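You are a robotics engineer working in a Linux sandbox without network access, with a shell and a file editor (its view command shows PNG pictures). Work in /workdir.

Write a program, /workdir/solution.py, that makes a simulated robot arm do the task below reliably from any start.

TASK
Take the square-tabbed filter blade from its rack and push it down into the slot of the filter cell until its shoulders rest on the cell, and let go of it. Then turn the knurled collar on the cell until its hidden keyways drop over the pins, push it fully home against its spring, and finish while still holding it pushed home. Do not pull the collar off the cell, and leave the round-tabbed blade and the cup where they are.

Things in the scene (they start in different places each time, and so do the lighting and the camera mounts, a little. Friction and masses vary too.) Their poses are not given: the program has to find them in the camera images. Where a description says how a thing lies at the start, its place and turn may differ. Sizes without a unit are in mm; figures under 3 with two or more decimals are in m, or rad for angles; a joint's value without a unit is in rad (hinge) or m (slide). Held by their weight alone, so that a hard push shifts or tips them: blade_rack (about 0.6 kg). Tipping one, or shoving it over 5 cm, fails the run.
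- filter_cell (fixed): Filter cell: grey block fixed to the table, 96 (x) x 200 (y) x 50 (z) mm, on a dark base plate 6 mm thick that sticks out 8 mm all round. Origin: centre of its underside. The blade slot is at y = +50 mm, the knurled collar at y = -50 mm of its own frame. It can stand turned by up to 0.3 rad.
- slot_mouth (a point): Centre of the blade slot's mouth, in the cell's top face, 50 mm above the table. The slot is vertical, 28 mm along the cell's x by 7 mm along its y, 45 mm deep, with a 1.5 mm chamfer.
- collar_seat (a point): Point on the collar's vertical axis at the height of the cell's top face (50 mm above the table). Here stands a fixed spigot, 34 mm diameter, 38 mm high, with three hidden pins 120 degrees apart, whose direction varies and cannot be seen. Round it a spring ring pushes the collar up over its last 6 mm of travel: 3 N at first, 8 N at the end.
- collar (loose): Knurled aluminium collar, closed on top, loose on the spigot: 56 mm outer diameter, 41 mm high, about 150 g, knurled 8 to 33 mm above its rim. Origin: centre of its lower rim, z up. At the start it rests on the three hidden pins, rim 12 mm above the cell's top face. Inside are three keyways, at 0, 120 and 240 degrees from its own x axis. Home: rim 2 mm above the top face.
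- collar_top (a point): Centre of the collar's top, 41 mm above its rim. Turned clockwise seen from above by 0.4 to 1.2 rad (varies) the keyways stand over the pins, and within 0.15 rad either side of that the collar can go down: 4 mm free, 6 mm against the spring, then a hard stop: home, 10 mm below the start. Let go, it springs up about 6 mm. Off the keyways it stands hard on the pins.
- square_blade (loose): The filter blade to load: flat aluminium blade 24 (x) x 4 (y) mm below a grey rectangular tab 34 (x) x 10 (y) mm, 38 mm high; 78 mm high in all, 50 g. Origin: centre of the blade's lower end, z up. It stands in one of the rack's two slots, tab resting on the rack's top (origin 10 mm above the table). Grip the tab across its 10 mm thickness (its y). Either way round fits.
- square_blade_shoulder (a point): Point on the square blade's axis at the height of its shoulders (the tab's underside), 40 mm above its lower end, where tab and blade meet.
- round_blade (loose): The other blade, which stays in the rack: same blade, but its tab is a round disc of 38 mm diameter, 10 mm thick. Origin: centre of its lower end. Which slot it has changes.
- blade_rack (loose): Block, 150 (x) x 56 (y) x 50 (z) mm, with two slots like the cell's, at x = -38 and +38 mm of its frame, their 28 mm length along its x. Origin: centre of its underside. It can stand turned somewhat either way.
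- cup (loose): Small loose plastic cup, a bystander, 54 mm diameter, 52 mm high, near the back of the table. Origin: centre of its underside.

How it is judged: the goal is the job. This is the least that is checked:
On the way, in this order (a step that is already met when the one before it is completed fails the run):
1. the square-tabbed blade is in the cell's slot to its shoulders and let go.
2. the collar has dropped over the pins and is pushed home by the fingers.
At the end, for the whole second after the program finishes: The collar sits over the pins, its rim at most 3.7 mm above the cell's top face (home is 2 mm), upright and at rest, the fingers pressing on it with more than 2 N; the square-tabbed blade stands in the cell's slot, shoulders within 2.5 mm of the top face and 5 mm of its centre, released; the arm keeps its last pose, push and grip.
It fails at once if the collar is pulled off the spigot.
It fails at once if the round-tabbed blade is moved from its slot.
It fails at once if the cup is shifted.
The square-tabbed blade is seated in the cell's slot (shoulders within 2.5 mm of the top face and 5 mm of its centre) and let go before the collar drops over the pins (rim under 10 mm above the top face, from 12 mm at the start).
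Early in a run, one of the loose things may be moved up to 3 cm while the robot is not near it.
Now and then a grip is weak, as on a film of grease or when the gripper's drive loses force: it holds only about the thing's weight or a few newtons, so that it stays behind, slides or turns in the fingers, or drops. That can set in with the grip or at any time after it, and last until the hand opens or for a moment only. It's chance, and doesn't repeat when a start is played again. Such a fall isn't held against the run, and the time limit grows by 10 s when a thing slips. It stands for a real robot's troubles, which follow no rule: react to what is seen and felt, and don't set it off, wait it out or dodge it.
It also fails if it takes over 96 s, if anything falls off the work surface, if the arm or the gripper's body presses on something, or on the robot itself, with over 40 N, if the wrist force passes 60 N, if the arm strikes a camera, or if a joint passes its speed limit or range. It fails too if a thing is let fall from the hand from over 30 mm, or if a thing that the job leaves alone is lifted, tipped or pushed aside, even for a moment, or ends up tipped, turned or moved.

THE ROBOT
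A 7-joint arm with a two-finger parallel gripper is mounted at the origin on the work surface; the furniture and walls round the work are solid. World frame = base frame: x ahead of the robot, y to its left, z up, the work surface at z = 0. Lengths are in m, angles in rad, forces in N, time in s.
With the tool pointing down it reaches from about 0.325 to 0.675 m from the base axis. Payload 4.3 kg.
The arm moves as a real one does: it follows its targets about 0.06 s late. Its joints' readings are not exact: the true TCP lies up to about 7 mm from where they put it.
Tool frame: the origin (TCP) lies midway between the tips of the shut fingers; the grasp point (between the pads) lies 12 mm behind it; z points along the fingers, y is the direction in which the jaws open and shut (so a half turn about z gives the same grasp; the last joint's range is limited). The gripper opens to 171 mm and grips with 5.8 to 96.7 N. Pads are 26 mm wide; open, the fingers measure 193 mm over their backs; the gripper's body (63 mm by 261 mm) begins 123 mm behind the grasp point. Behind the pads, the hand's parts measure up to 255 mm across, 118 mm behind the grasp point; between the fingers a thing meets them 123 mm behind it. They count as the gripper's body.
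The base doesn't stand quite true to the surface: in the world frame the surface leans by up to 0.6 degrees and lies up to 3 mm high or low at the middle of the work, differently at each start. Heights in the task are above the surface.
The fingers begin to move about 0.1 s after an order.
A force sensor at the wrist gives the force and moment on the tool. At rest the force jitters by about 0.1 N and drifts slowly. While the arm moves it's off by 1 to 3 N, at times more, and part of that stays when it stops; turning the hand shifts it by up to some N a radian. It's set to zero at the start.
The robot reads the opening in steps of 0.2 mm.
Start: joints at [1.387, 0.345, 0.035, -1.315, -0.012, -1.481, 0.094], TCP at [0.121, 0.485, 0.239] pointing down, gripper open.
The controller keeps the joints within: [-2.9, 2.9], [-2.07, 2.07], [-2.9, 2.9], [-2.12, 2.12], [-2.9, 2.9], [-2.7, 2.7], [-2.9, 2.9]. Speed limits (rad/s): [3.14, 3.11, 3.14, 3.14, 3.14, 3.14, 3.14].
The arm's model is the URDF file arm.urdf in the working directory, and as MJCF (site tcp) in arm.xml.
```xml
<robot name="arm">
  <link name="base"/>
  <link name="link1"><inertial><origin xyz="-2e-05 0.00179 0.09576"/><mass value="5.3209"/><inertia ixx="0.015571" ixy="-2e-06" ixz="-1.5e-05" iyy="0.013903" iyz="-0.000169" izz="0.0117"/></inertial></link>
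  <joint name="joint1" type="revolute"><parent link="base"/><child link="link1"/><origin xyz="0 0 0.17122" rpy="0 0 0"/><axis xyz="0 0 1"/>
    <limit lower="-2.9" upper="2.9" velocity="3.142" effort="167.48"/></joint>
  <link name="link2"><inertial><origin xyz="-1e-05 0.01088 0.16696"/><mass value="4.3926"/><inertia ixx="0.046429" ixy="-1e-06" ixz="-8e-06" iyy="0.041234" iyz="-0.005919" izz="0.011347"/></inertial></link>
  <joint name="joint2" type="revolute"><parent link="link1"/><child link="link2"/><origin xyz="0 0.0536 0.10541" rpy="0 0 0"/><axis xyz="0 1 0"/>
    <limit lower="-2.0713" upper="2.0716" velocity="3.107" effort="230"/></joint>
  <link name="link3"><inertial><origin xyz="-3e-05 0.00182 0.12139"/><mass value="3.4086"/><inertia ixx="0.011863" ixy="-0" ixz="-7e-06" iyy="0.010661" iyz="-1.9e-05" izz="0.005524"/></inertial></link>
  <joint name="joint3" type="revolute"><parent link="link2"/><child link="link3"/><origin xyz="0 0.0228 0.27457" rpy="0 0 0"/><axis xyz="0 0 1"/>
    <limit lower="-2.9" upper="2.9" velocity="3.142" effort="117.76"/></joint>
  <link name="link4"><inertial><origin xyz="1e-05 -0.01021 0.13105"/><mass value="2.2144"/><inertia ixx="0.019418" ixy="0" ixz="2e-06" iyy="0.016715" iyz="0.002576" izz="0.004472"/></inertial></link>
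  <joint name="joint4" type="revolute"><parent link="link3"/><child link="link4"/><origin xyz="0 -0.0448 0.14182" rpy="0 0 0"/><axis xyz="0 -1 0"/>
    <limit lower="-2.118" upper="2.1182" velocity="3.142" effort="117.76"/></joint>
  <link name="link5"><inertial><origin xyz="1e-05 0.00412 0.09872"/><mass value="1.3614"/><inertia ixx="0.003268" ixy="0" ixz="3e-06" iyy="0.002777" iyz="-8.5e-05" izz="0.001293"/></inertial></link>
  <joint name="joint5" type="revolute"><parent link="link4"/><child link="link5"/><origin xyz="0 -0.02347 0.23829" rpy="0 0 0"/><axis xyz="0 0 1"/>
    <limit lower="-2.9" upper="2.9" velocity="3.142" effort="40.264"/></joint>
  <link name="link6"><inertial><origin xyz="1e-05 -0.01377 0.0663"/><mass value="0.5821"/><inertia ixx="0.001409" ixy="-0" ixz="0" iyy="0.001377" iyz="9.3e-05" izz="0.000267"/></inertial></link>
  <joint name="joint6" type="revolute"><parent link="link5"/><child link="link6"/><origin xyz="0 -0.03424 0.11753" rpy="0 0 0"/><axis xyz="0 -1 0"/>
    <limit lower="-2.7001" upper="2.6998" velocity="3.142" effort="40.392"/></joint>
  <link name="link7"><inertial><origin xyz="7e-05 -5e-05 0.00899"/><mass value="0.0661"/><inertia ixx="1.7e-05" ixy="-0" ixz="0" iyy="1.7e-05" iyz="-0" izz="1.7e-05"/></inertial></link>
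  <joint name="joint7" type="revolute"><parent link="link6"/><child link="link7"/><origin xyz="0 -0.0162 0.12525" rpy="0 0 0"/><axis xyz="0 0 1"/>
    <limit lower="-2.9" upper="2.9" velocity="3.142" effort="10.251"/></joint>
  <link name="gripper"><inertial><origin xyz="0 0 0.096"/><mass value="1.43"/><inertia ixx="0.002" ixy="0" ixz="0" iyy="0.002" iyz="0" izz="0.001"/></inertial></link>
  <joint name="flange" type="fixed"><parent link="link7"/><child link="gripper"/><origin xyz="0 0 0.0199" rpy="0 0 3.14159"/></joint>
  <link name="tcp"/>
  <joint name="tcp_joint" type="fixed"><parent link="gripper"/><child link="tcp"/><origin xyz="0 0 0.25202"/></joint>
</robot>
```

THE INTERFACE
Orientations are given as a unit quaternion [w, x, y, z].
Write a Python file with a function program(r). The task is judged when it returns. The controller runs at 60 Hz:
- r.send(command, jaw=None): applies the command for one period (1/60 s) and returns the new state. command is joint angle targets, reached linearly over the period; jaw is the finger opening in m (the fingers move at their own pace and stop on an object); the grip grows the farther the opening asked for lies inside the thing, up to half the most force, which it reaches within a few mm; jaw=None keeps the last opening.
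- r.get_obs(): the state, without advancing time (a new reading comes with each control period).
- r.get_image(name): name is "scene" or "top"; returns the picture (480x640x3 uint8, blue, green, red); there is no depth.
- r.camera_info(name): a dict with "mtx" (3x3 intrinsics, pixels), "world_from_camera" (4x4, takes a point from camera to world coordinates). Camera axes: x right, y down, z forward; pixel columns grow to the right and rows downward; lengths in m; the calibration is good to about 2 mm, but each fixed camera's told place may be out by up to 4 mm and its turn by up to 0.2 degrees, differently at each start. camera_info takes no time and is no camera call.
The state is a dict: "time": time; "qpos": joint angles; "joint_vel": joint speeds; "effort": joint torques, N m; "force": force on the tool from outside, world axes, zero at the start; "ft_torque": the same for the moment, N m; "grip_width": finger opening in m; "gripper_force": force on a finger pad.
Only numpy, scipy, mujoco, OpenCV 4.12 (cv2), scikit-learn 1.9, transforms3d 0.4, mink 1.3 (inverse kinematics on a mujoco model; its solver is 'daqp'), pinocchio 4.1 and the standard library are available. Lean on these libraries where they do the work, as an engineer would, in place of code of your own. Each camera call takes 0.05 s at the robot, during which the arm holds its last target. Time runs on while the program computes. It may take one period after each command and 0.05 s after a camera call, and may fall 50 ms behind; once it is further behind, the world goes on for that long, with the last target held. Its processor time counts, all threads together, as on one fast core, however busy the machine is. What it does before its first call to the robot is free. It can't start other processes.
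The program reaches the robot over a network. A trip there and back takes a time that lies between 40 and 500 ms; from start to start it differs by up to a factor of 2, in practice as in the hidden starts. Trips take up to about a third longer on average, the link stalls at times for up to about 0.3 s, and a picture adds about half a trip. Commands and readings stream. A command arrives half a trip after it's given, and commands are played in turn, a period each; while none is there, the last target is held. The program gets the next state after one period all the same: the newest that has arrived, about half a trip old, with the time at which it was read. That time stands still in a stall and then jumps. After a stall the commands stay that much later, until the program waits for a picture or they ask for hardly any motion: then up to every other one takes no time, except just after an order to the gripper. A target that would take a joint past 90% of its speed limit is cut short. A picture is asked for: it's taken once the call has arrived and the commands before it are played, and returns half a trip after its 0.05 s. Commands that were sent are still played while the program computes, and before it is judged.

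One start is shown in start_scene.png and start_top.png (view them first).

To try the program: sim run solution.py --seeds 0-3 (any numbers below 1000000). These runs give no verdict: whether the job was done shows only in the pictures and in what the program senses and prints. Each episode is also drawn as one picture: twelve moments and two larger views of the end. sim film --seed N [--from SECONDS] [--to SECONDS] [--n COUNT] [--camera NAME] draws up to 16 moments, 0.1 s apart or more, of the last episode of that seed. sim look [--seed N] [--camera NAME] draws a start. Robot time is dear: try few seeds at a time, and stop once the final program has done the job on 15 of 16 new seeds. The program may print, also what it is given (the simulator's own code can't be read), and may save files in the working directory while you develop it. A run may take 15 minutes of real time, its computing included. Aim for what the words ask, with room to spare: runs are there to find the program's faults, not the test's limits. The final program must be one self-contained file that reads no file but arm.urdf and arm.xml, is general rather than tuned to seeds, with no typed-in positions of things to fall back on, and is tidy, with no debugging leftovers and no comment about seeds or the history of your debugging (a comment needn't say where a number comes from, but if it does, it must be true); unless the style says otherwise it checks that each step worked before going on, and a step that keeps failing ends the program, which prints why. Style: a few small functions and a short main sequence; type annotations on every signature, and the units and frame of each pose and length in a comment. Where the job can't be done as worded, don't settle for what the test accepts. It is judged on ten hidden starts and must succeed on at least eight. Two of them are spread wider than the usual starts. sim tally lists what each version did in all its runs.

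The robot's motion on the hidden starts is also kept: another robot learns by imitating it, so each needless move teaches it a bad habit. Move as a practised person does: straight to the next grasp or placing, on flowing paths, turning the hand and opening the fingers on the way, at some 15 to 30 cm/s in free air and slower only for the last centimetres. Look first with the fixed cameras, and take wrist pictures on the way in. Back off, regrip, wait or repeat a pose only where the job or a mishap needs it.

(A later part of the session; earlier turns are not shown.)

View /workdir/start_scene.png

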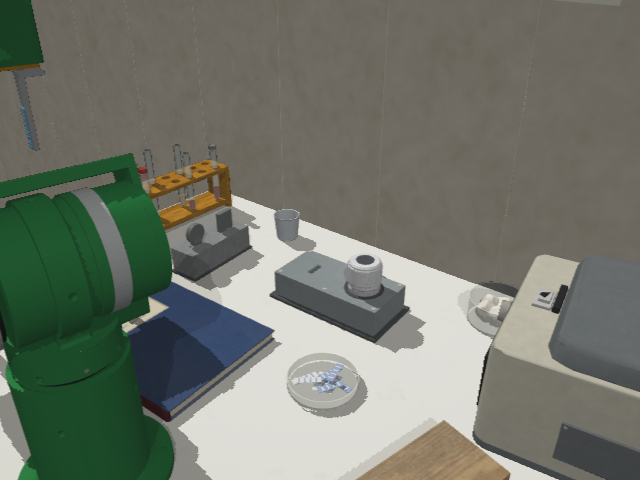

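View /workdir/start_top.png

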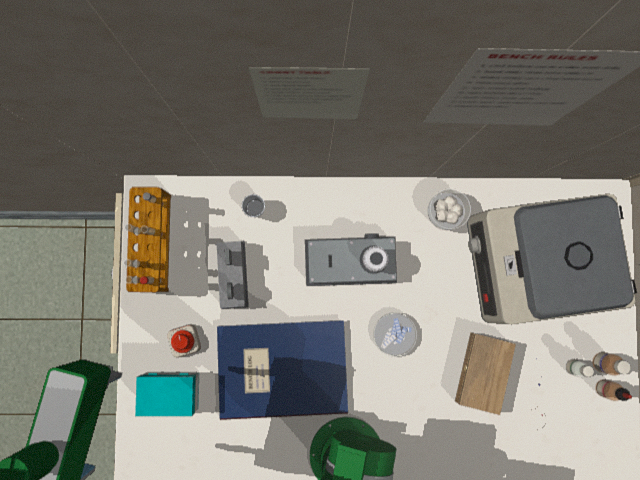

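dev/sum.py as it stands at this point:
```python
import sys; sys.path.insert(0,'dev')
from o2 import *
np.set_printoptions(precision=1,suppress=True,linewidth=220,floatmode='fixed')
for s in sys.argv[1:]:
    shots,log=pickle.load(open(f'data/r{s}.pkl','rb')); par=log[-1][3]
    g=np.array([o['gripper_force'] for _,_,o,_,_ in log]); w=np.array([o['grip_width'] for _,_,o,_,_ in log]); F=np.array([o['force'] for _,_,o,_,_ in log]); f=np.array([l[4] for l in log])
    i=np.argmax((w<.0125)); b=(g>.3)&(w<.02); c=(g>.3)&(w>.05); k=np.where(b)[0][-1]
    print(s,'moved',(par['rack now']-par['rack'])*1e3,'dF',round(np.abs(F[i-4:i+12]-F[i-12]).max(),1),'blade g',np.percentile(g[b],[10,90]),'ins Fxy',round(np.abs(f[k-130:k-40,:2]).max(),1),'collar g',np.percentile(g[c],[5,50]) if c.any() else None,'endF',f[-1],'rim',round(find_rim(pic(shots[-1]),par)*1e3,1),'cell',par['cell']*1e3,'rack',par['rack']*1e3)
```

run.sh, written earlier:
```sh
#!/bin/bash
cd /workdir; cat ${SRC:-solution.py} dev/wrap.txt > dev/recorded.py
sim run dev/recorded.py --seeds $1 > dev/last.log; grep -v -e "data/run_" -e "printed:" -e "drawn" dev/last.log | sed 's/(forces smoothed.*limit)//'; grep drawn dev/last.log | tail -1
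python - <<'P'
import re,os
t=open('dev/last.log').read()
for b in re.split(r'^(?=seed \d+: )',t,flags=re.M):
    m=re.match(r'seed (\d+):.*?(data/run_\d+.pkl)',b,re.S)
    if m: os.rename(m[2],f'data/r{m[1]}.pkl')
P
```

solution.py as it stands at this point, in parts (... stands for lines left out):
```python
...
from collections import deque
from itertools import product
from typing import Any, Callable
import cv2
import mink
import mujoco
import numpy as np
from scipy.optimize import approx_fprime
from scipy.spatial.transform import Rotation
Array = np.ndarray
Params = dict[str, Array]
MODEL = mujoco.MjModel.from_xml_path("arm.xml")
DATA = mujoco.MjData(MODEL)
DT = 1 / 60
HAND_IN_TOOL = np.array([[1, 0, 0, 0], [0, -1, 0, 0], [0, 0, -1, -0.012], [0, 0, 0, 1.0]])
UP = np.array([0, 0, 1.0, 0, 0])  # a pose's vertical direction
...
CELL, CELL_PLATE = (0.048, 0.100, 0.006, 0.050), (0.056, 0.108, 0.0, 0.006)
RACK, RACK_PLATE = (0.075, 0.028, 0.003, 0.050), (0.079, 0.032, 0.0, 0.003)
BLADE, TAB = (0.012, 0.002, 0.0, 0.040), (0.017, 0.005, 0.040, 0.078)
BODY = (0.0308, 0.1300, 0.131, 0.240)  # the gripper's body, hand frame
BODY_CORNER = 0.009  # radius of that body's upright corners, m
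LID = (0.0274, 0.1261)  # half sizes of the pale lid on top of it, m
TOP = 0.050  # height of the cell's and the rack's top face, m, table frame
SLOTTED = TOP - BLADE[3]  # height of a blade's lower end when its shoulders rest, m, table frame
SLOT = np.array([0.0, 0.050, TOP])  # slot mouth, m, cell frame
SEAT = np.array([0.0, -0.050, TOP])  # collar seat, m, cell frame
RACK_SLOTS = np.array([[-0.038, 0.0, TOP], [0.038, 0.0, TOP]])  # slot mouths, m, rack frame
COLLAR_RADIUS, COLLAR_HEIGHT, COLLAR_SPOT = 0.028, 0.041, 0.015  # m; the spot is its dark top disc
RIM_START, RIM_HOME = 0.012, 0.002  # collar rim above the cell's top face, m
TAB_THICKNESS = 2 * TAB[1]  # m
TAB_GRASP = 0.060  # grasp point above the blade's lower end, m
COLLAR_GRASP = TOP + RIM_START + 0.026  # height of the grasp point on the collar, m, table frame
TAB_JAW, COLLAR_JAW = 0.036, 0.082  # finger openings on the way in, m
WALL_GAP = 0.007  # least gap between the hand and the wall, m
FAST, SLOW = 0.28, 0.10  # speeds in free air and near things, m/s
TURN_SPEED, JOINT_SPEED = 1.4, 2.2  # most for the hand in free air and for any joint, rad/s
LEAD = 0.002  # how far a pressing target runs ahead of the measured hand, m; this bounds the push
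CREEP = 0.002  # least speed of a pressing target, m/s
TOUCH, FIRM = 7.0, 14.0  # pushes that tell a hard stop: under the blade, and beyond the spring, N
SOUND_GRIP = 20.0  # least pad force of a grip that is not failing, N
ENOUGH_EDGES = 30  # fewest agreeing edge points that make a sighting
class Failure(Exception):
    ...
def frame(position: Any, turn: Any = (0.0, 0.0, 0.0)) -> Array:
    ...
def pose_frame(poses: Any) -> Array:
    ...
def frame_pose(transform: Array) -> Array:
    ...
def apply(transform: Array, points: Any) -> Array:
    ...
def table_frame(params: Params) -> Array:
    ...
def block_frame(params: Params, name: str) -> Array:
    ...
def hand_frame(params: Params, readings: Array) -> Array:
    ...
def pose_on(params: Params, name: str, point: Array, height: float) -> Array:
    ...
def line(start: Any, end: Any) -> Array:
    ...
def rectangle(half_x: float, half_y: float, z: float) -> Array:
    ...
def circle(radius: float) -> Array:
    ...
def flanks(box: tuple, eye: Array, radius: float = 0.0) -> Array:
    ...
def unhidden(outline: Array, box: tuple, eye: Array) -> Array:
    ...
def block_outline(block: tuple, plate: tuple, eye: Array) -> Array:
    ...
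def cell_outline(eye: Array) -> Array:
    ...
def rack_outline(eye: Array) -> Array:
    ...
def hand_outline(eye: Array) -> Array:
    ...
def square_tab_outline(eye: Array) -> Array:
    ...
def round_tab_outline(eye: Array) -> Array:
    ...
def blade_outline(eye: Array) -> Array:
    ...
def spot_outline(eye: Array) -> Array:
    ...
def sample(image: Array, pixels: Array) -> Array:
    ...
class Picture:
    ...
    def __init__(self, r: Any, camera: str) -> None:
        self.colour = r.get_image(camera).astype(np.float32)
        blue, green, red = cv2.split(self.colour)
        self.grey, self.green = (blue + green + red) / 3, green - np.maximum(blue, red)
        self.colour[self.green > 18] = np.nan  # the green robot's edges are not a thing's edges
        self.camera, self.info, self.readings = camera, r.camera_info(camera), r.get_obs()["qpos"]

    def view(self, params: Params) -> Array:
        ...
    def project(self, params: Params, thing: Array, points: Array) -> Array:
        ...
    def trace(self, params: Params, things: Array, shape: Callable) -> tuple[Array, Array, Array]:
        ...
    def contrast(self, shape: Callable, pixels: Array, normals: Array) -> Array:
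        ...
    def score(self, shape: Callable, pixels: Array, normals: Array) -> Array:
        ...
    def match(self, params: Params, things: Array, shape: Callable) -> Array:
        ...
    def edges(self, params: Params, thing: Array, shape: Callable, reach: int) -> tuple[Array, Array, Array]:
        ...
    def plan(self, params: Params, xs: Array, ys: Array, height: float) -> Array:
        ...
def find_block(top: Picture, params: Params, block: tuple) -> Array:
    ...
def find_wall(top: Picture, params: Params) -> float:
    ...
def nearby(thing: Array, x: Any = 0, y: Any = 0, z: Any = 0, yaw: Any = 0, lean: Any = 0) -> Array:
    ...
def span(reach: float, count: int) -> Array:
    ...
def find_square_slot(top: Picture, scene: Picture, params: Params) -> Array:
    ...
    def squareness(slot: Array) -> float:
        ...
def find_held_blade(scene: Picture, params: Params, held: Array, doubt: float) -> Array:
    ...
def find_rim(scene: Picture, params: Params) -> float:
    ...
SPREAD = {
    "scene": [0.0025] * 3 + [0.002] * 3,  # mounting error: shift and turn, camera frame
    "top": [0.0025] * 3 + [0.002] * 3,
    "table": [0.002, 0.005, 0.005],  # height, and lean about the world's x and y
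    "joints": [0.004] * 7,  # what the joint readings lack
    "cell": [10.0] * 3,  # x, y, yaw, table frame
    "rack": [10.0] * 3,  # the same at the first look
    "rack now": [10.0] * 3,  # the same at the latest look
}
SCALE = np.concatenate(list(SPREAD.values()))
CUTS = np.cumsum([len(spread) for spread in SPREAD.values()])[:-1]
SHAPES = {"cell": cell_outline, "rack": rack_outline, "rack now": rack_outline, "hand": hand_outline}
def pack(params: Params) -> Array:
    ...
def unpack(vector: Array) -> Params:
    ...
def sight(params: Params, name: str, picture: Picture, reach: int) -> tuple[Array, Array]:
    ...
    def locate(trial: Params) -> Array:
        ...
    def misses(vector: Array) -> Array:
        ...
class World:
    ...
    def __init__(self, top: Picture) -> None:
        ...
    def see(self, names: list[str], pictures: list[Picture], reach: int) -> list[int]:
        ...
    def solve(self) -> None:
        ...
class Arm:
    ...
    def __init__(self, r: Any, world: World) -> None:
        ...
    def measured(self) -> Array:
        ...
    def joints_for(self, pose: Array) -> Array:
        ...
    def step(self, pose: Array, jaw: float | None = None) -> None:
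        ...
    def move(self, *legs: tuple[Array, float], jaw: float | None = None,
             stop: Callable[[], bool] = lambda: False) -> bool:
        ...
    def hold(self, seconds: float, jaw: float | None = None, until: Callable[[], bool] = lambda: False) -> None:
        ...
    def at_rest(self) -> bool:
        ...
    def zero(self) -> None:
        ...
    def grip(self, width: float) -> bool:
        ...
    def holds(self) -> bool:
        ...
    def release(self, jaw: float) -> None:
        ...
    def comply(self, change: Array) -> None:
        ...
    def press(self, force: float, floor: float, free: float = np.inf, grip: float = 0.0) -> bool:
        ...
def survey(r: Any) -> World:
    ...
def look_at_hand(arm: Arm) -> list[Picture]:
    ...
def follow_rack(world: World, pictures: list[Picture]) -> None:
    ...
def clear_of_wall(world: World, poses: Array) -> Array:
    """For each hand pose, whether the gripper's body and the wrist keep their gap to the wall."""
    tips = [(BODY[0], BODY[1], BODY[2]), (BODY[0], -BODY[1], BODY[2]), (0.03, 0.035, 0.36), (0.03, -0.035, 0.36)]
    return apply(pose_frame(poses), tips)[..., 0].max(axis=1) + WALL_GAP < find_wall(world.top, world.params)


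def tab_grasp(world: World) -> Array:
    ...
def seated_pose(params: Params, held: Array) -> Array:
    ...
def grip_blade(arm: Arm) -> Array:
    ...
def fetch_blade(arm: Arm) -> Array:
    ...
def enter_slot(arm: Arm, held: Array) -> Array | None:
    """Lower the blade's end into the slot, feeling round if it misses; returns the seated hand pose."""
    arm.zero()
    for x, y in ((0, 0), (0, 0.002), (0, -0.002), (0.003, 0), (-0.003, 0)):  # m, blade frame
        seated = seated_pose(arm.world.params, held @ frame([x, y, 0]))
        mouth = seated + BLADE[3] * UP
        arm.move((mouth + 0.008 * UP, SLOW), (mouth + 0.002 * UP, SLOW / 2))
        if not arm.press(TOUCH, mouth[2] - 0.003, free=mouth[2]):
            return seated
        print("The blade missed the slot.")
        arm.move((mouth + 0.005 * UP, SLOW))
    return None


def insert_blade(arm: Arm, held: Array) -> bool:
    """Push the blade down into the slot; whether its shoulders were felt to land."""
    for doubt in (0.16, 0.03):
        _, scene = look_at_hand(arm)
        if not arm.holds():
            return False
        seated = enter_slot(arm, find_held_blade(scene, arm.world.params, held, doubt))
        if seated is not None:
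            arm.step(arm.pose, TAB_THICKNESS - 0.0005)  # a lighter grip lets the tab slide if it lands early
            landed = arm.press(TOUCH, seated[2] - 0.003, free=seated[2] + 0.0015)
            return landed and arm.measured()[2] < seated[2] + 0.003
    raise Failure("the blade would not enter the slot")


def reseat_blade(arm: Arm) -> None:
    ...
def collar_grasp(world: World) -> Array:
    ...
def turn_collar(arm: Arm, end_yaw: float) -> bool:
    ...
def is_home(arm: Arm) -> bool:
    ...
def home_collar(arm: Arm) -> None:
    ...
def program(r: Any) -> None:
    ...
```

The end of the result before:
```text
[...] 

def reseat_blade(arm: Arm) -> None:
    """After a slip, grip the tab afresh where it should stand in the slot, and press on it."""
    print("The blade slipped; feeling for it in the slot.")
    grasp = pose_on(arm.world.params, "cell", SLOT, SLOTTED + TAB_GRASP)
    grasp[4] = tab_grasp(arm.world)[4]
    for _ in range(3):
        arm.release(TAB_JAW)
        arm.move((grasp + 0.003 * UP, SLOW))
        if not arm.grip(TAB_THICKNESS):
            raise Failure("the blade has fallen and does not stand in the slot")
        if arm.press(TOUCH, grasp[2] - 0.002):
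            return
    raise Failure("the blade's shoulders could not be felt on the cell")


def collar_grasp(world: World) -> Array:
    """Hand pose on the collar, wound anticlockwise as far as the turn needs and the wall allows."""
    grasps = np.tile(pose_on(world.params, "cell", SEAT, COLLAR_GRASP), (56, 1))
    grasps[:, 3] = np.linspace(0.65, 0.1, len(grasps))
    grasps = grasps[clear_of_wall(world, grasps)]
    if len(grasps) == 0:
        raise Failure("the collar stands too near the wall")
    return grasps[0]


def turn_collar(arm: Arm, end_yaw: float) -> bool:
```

```bash
cd /workdir; python - <<'E'
s=open('solution.py').read()
def rep(a,b):
    global s
    assert s.count(a)==1,a
    s=s.replace(a,b)
rep('self.green > 18]','self.green > 0.3 * self.grey]')
rep('arm.move((mouth + 0.005 * UP, SLOW))','arm.move((mouth + 0.008 * UP, SLOW))')
rep('''            landed = arm.press(TOUCH, seated[2] - 0.003, free=seated[2] + 0.0015)
            return landed and arm.measured()[2] < seated[2] + 0.003
''','''            low, high = seated[2] + span(0.003, 2)
            landed = arm.press(TOUCH, low, free=seated[2] + 0.0015)
            if landed and arm.measured()[2] > high:  # it may only be rubbing in the slot
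                landed = arm.press(FIRM, low)
            return landed and arm.measured()[2] < high
''')
rep('''    tips = [(BODY[0], BODY[1], BODY[2]), (BODY[0], -BODY[1], BODY[2]), (0.03, 0.035, 0.36), (0.03, -0.035, 0.36)]
    return apply(pose_frame(poses), tips)[..., 0].max(axis=1) + WALL_GAP < find_wall(world.top, world.params)
''','''    corners = np.array([BODY[:3], (0.03, 0.035, 0.36)])  # of the body and the wrist, m, hand frame
    reach = apply(pose_frame(poses), np.vstack([corners, corners * [1, -1, 1]]))[..., 0].max(axis=1)
    return reach + WALL_GAP < find_wall(world.top, world.params)
''')
open('solution.py','w').write(s)
E
cp solution.py dev/faulty.py; cat >> dev/faulty.py <<'E'

_step, _enter, _n = Arm.step, enter_slot, {'lift': 0}
def step(self, pose, jaw=None):
    if self.holds() and pose[2] > 0.074 and _n['lift'] == 0:
        _n['lift'] = 1; jaw = 0.013
    _step(self, pose, jaw)
Arm.step = step
def enter_slot(arm, held):
    return _enter(arm, held @ frame([0, 0.003, 0]))
E
SRC=dev/faulty.py dev/run.sh 21-22; python dev/sum.py 21 22
```

```text
seed 21: ran (29.47 s, 0.36 s of it while the program computed)
  peaks : {'wrist_N': 26.86, 'joint_speed': 0.54}
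    The blade left the fingers; going back to the rack.
    The blade missed the slot.
    The blade missed the slot.
    Done: the blade is seated and the collar is held home.
seed 22: ran (28.44 s, 0.48 s of it while the program computed)
  peaks : {'wrist_N': 23.69, 'joint_speed': 0.48}
    The blade left the fingers; going back to the rack.
    The blade missed the slot.
    The blade missed the slot.
    Done: the blade is seated and the collar is held home.
2 run
seed 22 drawn, picture: /workdir/pics/film_55_22.png
21 moved [-0.1 -0.0 -0.5] dF 0.9 blade g [18.4 48.3] ins Fxy 3.2 collar g [48.3 48.3] endF [-4.3  1.7 25.3] rim 3.3 cell [ 446.0  -72.8 -244.4] rack [531.8 280.8 116.6]
22 moved [-0.2  0.3  9.4] dF 1.6 blade g [18.4 48.3] ins Fxy 0.5 collar g [48.3 48.3] endF [-4.1  1.6 22.6] rim 2.5 cell [496.8  69.9  90.0] rack [ 495.2  265.9 -233.4]
```

```bash
cd /workdir; sim run solution.py --seeds 1000-1007 | grep -v printed: | sed 's/(forces smoothed.*limit)//'
```

```text
seed 1000: ran (25.96 s, 0.78 s of it while the program computed)
  peaks : {'wrist_N': 24.07, 'joint_speed': 0.53}
    The grip on the collar gave way; regripping.
    Done: the blade is seated and the collar is held home.
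seed 1001: ran (26.27 s, 1.14 s of it while the program computed)
  peaks : {'wrist_N': 27.74, 'joint_speed': 0.39}
    Done: the blade is seated and the collar is held home.
seed 1002: ran (22.1 s, 0.73 s of it while the program computed)
  peaks : {'wrist_N': 29.31, 'joint_speed': 0.57}
    Done: the blade is seated and the collar is held home.
seed 1003: ran (20.7 s, 0.91 s of it while the program computed)
  peaks : {'wrist_N': 26.03, 'joint_speed': 0.46}
    Done: the blade is seated and the collar is held home.
seed 1004: ran (23.28 s, 0.41 s of it while the program computed)
  peaks : {'wrist_N': 25.76, 'joint_speed': 0.58}
    Done: the blade is seated and the collar is held home.
seed 1005: ran (22.38 s, 0.37 s of it while the program computed)
  peaks : {'wrist_N': 23.86, 'joint_speed': 0.46}
    Done: the blade is seated and the collar is held home.
seed 1006: ran (23.17 s, 0.53 s of it while the program computed)
  peaks : {'wrist_N': 24.15, 'joint_speed': 0.54}
    Done: the blade is seated and the collar is held home.
seed 1007: ran (24.87 s, 0.45 s of it while the program computed)
  peaks : {'wrist_N': 32.91, 'joint_speed': 0.54}
    Done: the blade is seated and the collar is held home.
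seed 1000 drawn, picture: /workdir/pics/film_63_1000.png
seed 1001 drawn, picture: /workdir/pics/film_63_1001.png
seed 1002 drawn, picture: /workdir/pics/film_63_1002.png
seed 1003 drawn, picture: /workdir/pics/film_63_1003.png
seed 1004 drawn, picture: /workdir/pics/film_63_1004.png
seed 1005 drawn, picture: /workdir/pics/film_63_1005.png
seed 1006 drawn, picture: /workdir/pics/film_63_1006.png
seed 1007 drawn, picture: /workdir/pics/film_63_1007.png
8 run
```

```bash
cd /workdir; sim run solution.py --seeds 1008-1015 | grep -v printed: | sed 's/(forces smoothed.*limit)//'
cat > dev/ends.py <<'E'
import cv2,glob,numpy as np
T=[]
for s in range(1000,1016):
    im=cv2.imread(glob.glob(f'pics/film_*_{s}.png')[0]); c=cv2.resize(im[-290:-100,740:1050],None,fx=1.6,fy=1.6,interpolation=cv2.INTER_CUBIC)
    cv2.putText(c,str(s),(5,20),0,.7,(0,255,255),2); T.append(c)
cv2.imwrite('dev/z.png',np.vstack([np.hstack(T[i:i+4]) for i in range(0,16,4)]))
E
python dev/ends.py
```

View /workdir/dev/z.png

```text
seed 1008: ran (28.14 s, 0.85 s of it while the program computed)
  peaks : {'wrist_N': 27.59, 'joint_speed': 0.34}
    The blade left the fingers; going back to the rack.
    The blade slipped; feeling for it in the slot.
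    Done: the blade is seated and the collar is held home.
seed 1009: ran (22.38 s, 0.71 s of it while the program computed)
  peaks : {'wrist_N': 26.61, 'joint_speed': 0.56}
    Done: the blade is seated and the collar is held home.
seed 1010: ran (23.75 s, 0.79 s of it while the program computed)
  peaks : {'wrist_N': 28.1, 'joint_speed': 0.34}
    Done: the blade is seated and the collar is held home.
seed 1011: ran (20.4 s, 0.86 s of it while the program computed)
  peaks : {'wrist_N': 25.31, 'joint_speed': 0.54}
    Done: the blade is seated and the collar is held home.
seed 1012: ran (21.26 s, 0.5 s of it while the program computed)
  peaks : {'wrist_N': 27.67, 'joint_speed': 0.39}
    Done: the blade is seated and the collar is held home.
seed 1013: ran (30.02 s, 0.37 s of it while the program computed)
  peaks : {'wrist_N': 26.8, 'joint_speed': 0.55}
    The grip on the collar gave way; regripping.
    The grip on the collar gave way; regripping.
    Done: the blade is seated and the collar is held home.
seed 1014: ran (19.83 s, 0.29 s of it while the program computed)
  peaks : {'wrist_N': 25.89, 'joint_speed': 0.4}
    Done: the blade is seated and the collar is held home.
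seed 1015: ran (20.91 s, 0.48 s of it while the program computed)
  peaks : {'wrist_N': 28.12, 'joint_speed': 0.54}
    Done: the blade is seated and the collar is held home.
seed 1008 drawn, picture: /workdir/pics/film_71_1008.png
seed 1009 drawn, picture: /workdir/pics/film_71_1009.png
seed 1010 drawn, picture: /workdir/pics/film_71_1010.png
seed 1011 drawn, picture: /workdir/pics/film_71_1011.png
seed 1012 drawn, picture: /workdir/pics/film_71_1012.png
seed 1013 drawn, picture: /workdir/pics/film_71_1013.png
seed 1014 drawn, picture: /workdir/pics/film_71_1014.png
seed 1015 drawn, picture: /workdir/pics/film_71_1015.png
8 run
```

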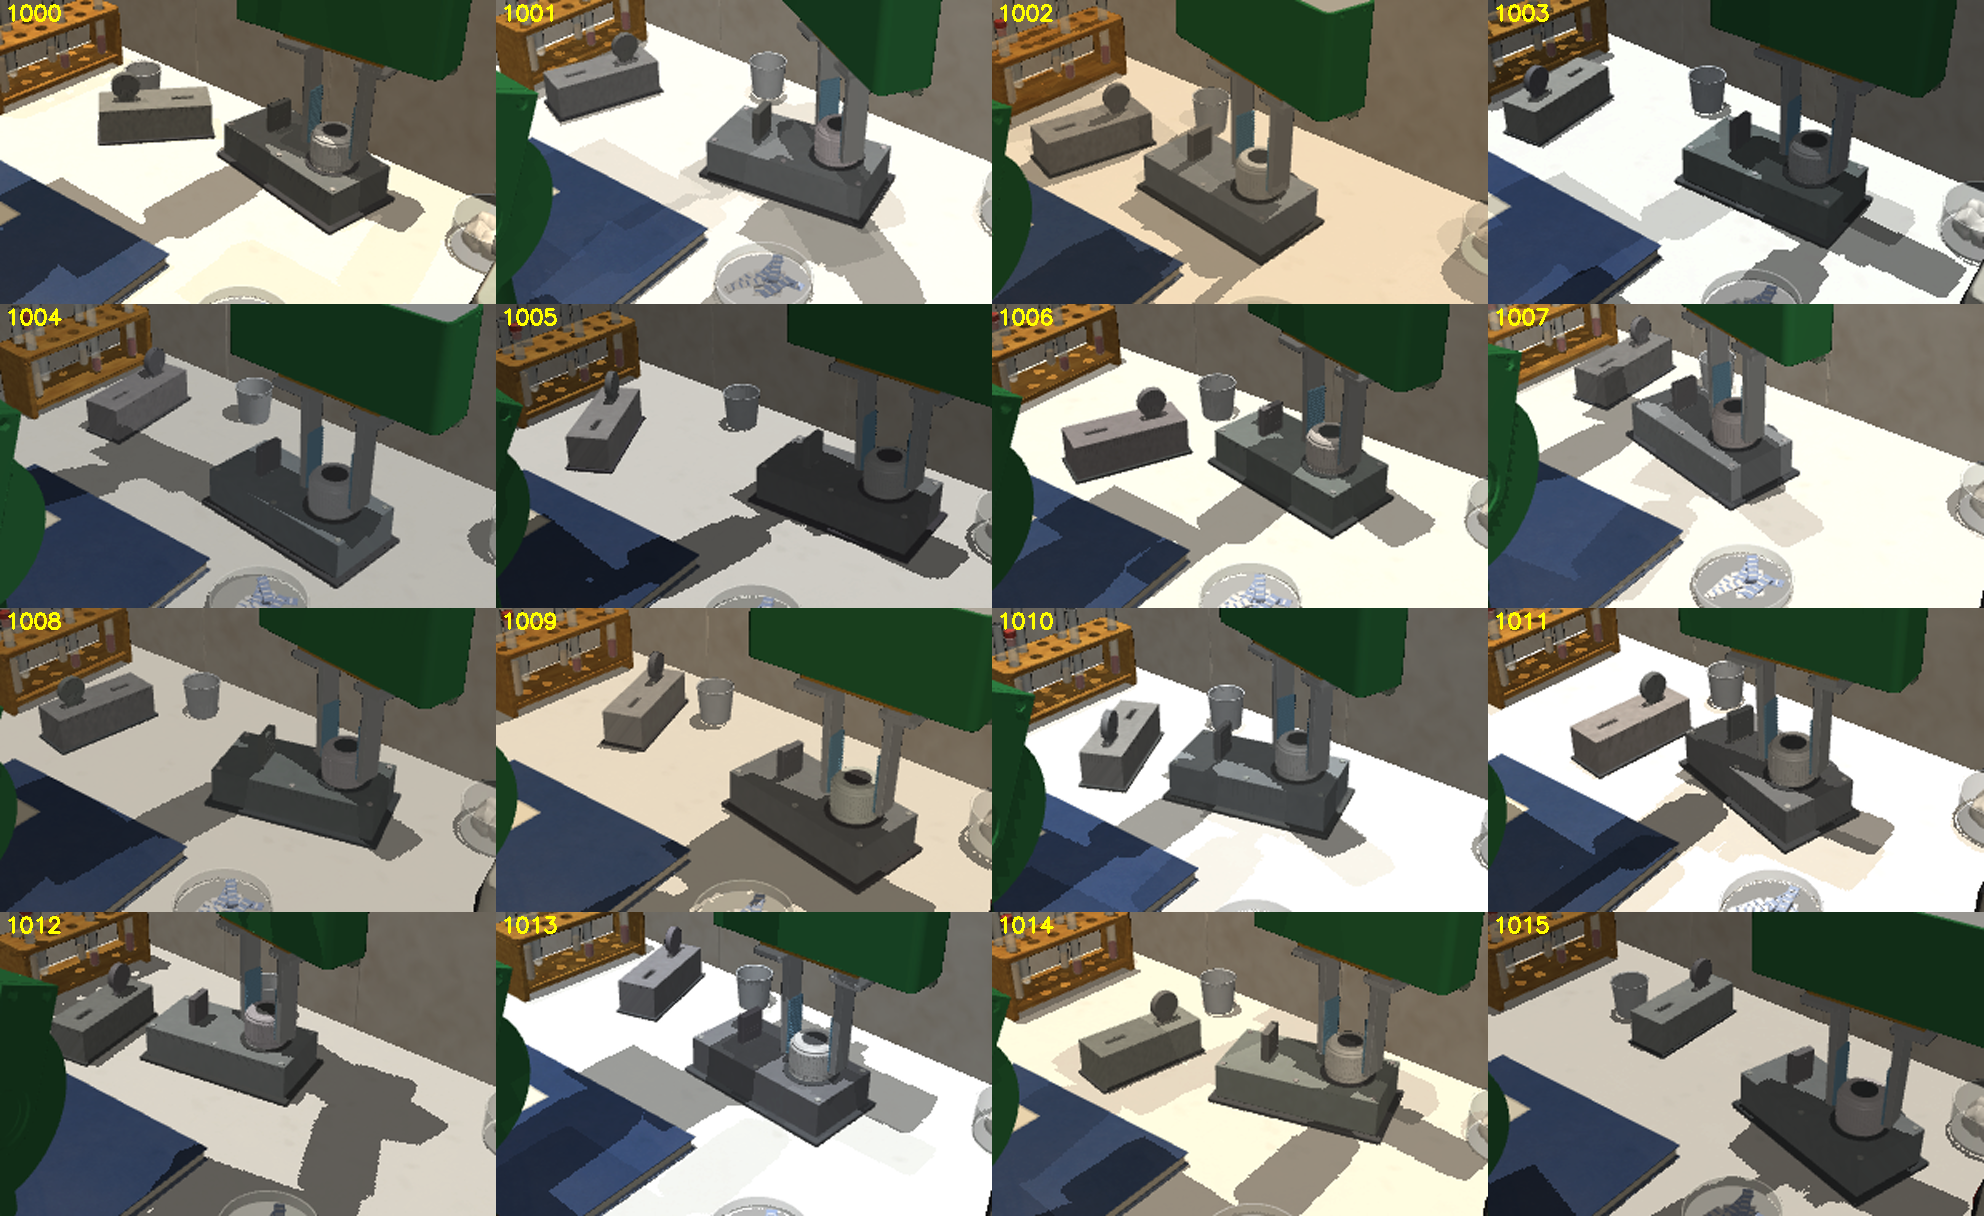

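```bash
cd /workdir; sim tally; sim film --seed 1008 --from 5 --to 21 --n 16; tail -68 solution.py; python - <<'E'
import ast
t=ast.parse(open('solution.py').read())
print([f.name for f in ast.walk(t) if isinstance(f,ast.FunctionDef) and (f.returns is None or any(a.annotation is None and a.arg!='self' for a in f.args.args))])
E
```

View /workdir/pics/film_71_1008.png

```text
version 1, dev/capture.py: 14 runs, on seeds 0-13; peak wrist force 0 N, highest fall 0 mm, largest shift of a thing to be left alone 0 mm
version 2, dev/probe.py: 2 runs, on seeds 1,5; peak wrist force 37 N, highest fall 0 mm, largest shift of a thing to be left alone 0 mm
version 3, dev/recorded.py: 15 runs, on seeds 0-14; peak wrist force 37 N, highest fall 0 mm, largest shift of a thing to be left alone 1 mm
version 4, dev/recorded.py: 8 runs, on seeds 5,9,15-20; peak wrist force 30 N, highest fall 0 mm, largest shift of a thing to be left alone 2 mm
version 5, dev/recorded.py: 8 runs, on seeds 15,17,101,103,139,147,151,170; peak wrist force 34 N, highest fall 0 mm, largest shift of a thing to be left alone 2 mm
version 6, dev/recorded.py: 6 runs, on seeds 101,103,139,147,151,170; peak wrist force 32 N, highest fall 6 mm, largest shift of a thing to be left alone 2 mm
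version 7, dev/recorded.py: 2 runs, on seeds 21-22; peak wrist force 27 N, highest fall 1 mm, largest shift of a thing to be left alone 2 mm
version 8, solution.py as it stands: 16 runs, on seeds 1000-1015; peak wrist force 33 N, highest fall 0 mm, largest shift of a thing to be left alone 1 mm
picture: /workdir/pics/part_1_1008.png
    raise Failure("the blade's shoulders could not be felt on the cell")


def collar_grasp(world: World) -> Array:
    """Hand pose on the collar, wound anticlockwise as far as the turn needs and the wall allows."""
    grasps = np.tile(pose_on(world.params, "cell", SEAT, COLLAR_GRASP), (56, 1))
    grasps[:, 3] = np.linspace(0.65, 0.1, len(grasps))
    grasps = grasps[clear_of_wall(world, grasps)]
    if len(grasps) == 0:
        raise Failure("the collar stands too near the wall")
    return grasps[0]


def turn_collar(arm: Arm, end_yaw: float) -> bool:
    """Turn clockwise, at most to `end_yaw` (rad), while pressing; whether the collar gave way.

    The target leads the measured turn by less than the keyways' width, so they cannot be overrun.
    """
    height, speed = arm.measured()[2], 0.0
    for _ in range(int(7 / DT)):
        now = arm.measured()
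        if arm.force[2] < FIRM / 2 or now[2] < height - 0.0015:
            return True
        if now[3] < end_yaw + 0.02:
            break
        speed = np.clip(12 * (arm.pose[3] - max(end_yaw, now[3] - 0.2)), 0, min(speed + 3 * DT, 0.6))
        arm.comply(np.array([0, 0, 0, -speed * DT, 0]))
    return False


def is_home(arm: Arm) -> bool:
    """Whether the collar shows at its home height and is still being pushed."""
    rim = find_rim(Picture(arm.r, "scene"), arm.world.params)
    arm.hold(0.1)
    return rim < RIM_HOME + 0.002 and arm.force[2] > FIRM - 3


def home_collar(arm: Arm) -> None:
    """Leave the blade, turn the collar until it drops and push it home, regripping if need be."""
    grasp = collar_grasp(arm.world)
    arm.release(COLLAR_JAW)
    arm.move((arm.pose + 0.07 * UP, 0.16), (grasp + 0.052 * UP, 0.2), (grasp, SLOW))
    travel = 0.0  # how far the collar may be able to sink, m: not at all before it has been turned
    for _ in range(8):
        if not arm.grip(2 * COLLAR_RADIUS):
            raise Failure("the fingers did not find the collar")
        turned_out = False
        while not turned_out and arm.press(FIRM, COLLAR_GRASP - travel - 0.003, grip=SOUND_GRIP):
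            if arm.measured()[2] < COLLAR_GRASP - 0.004 and is_home(arm):
                return
            turned_out, travel = not turn_collar(arm, -grasp[3]), RIM_START - RIM_HOME
        print("The turn ran out; winding back." if turned_out else "The grip on the collar gave way; regripping.")
        arm.release(2 * COLLAR_RADIUS + 0.012)
        arm.move((grasp if turned_out else np.r_[grasp[:3], arm.pose[3:]], SLOW))
    raise Failure("the collar would not go home")


def program(r: Any) -> None:
    """Do the job, or print why it could not be done."""
    try:
        arm = Arm(r, survey(r))
        held = fetch_blade(arm)
        if not insert_blade(arm, held):
            reseat_blade(arm)
        home_collar(arm)
        print("Done: the blade is seated and the collar is held home.")
    except Failure as failure:
        print(f"Stopped: {failure}.")
[]
```

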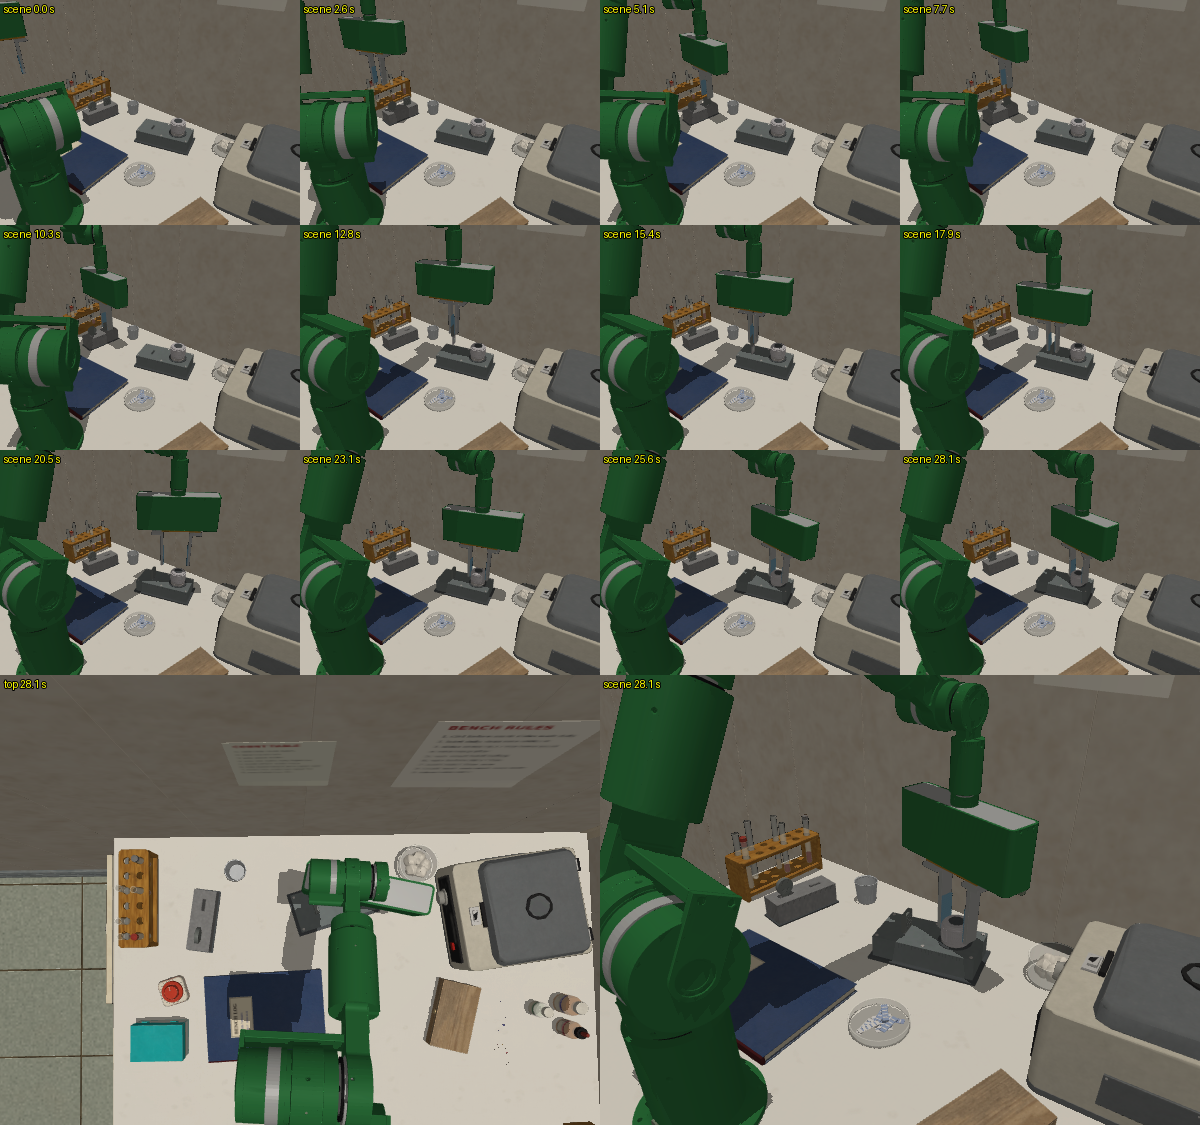

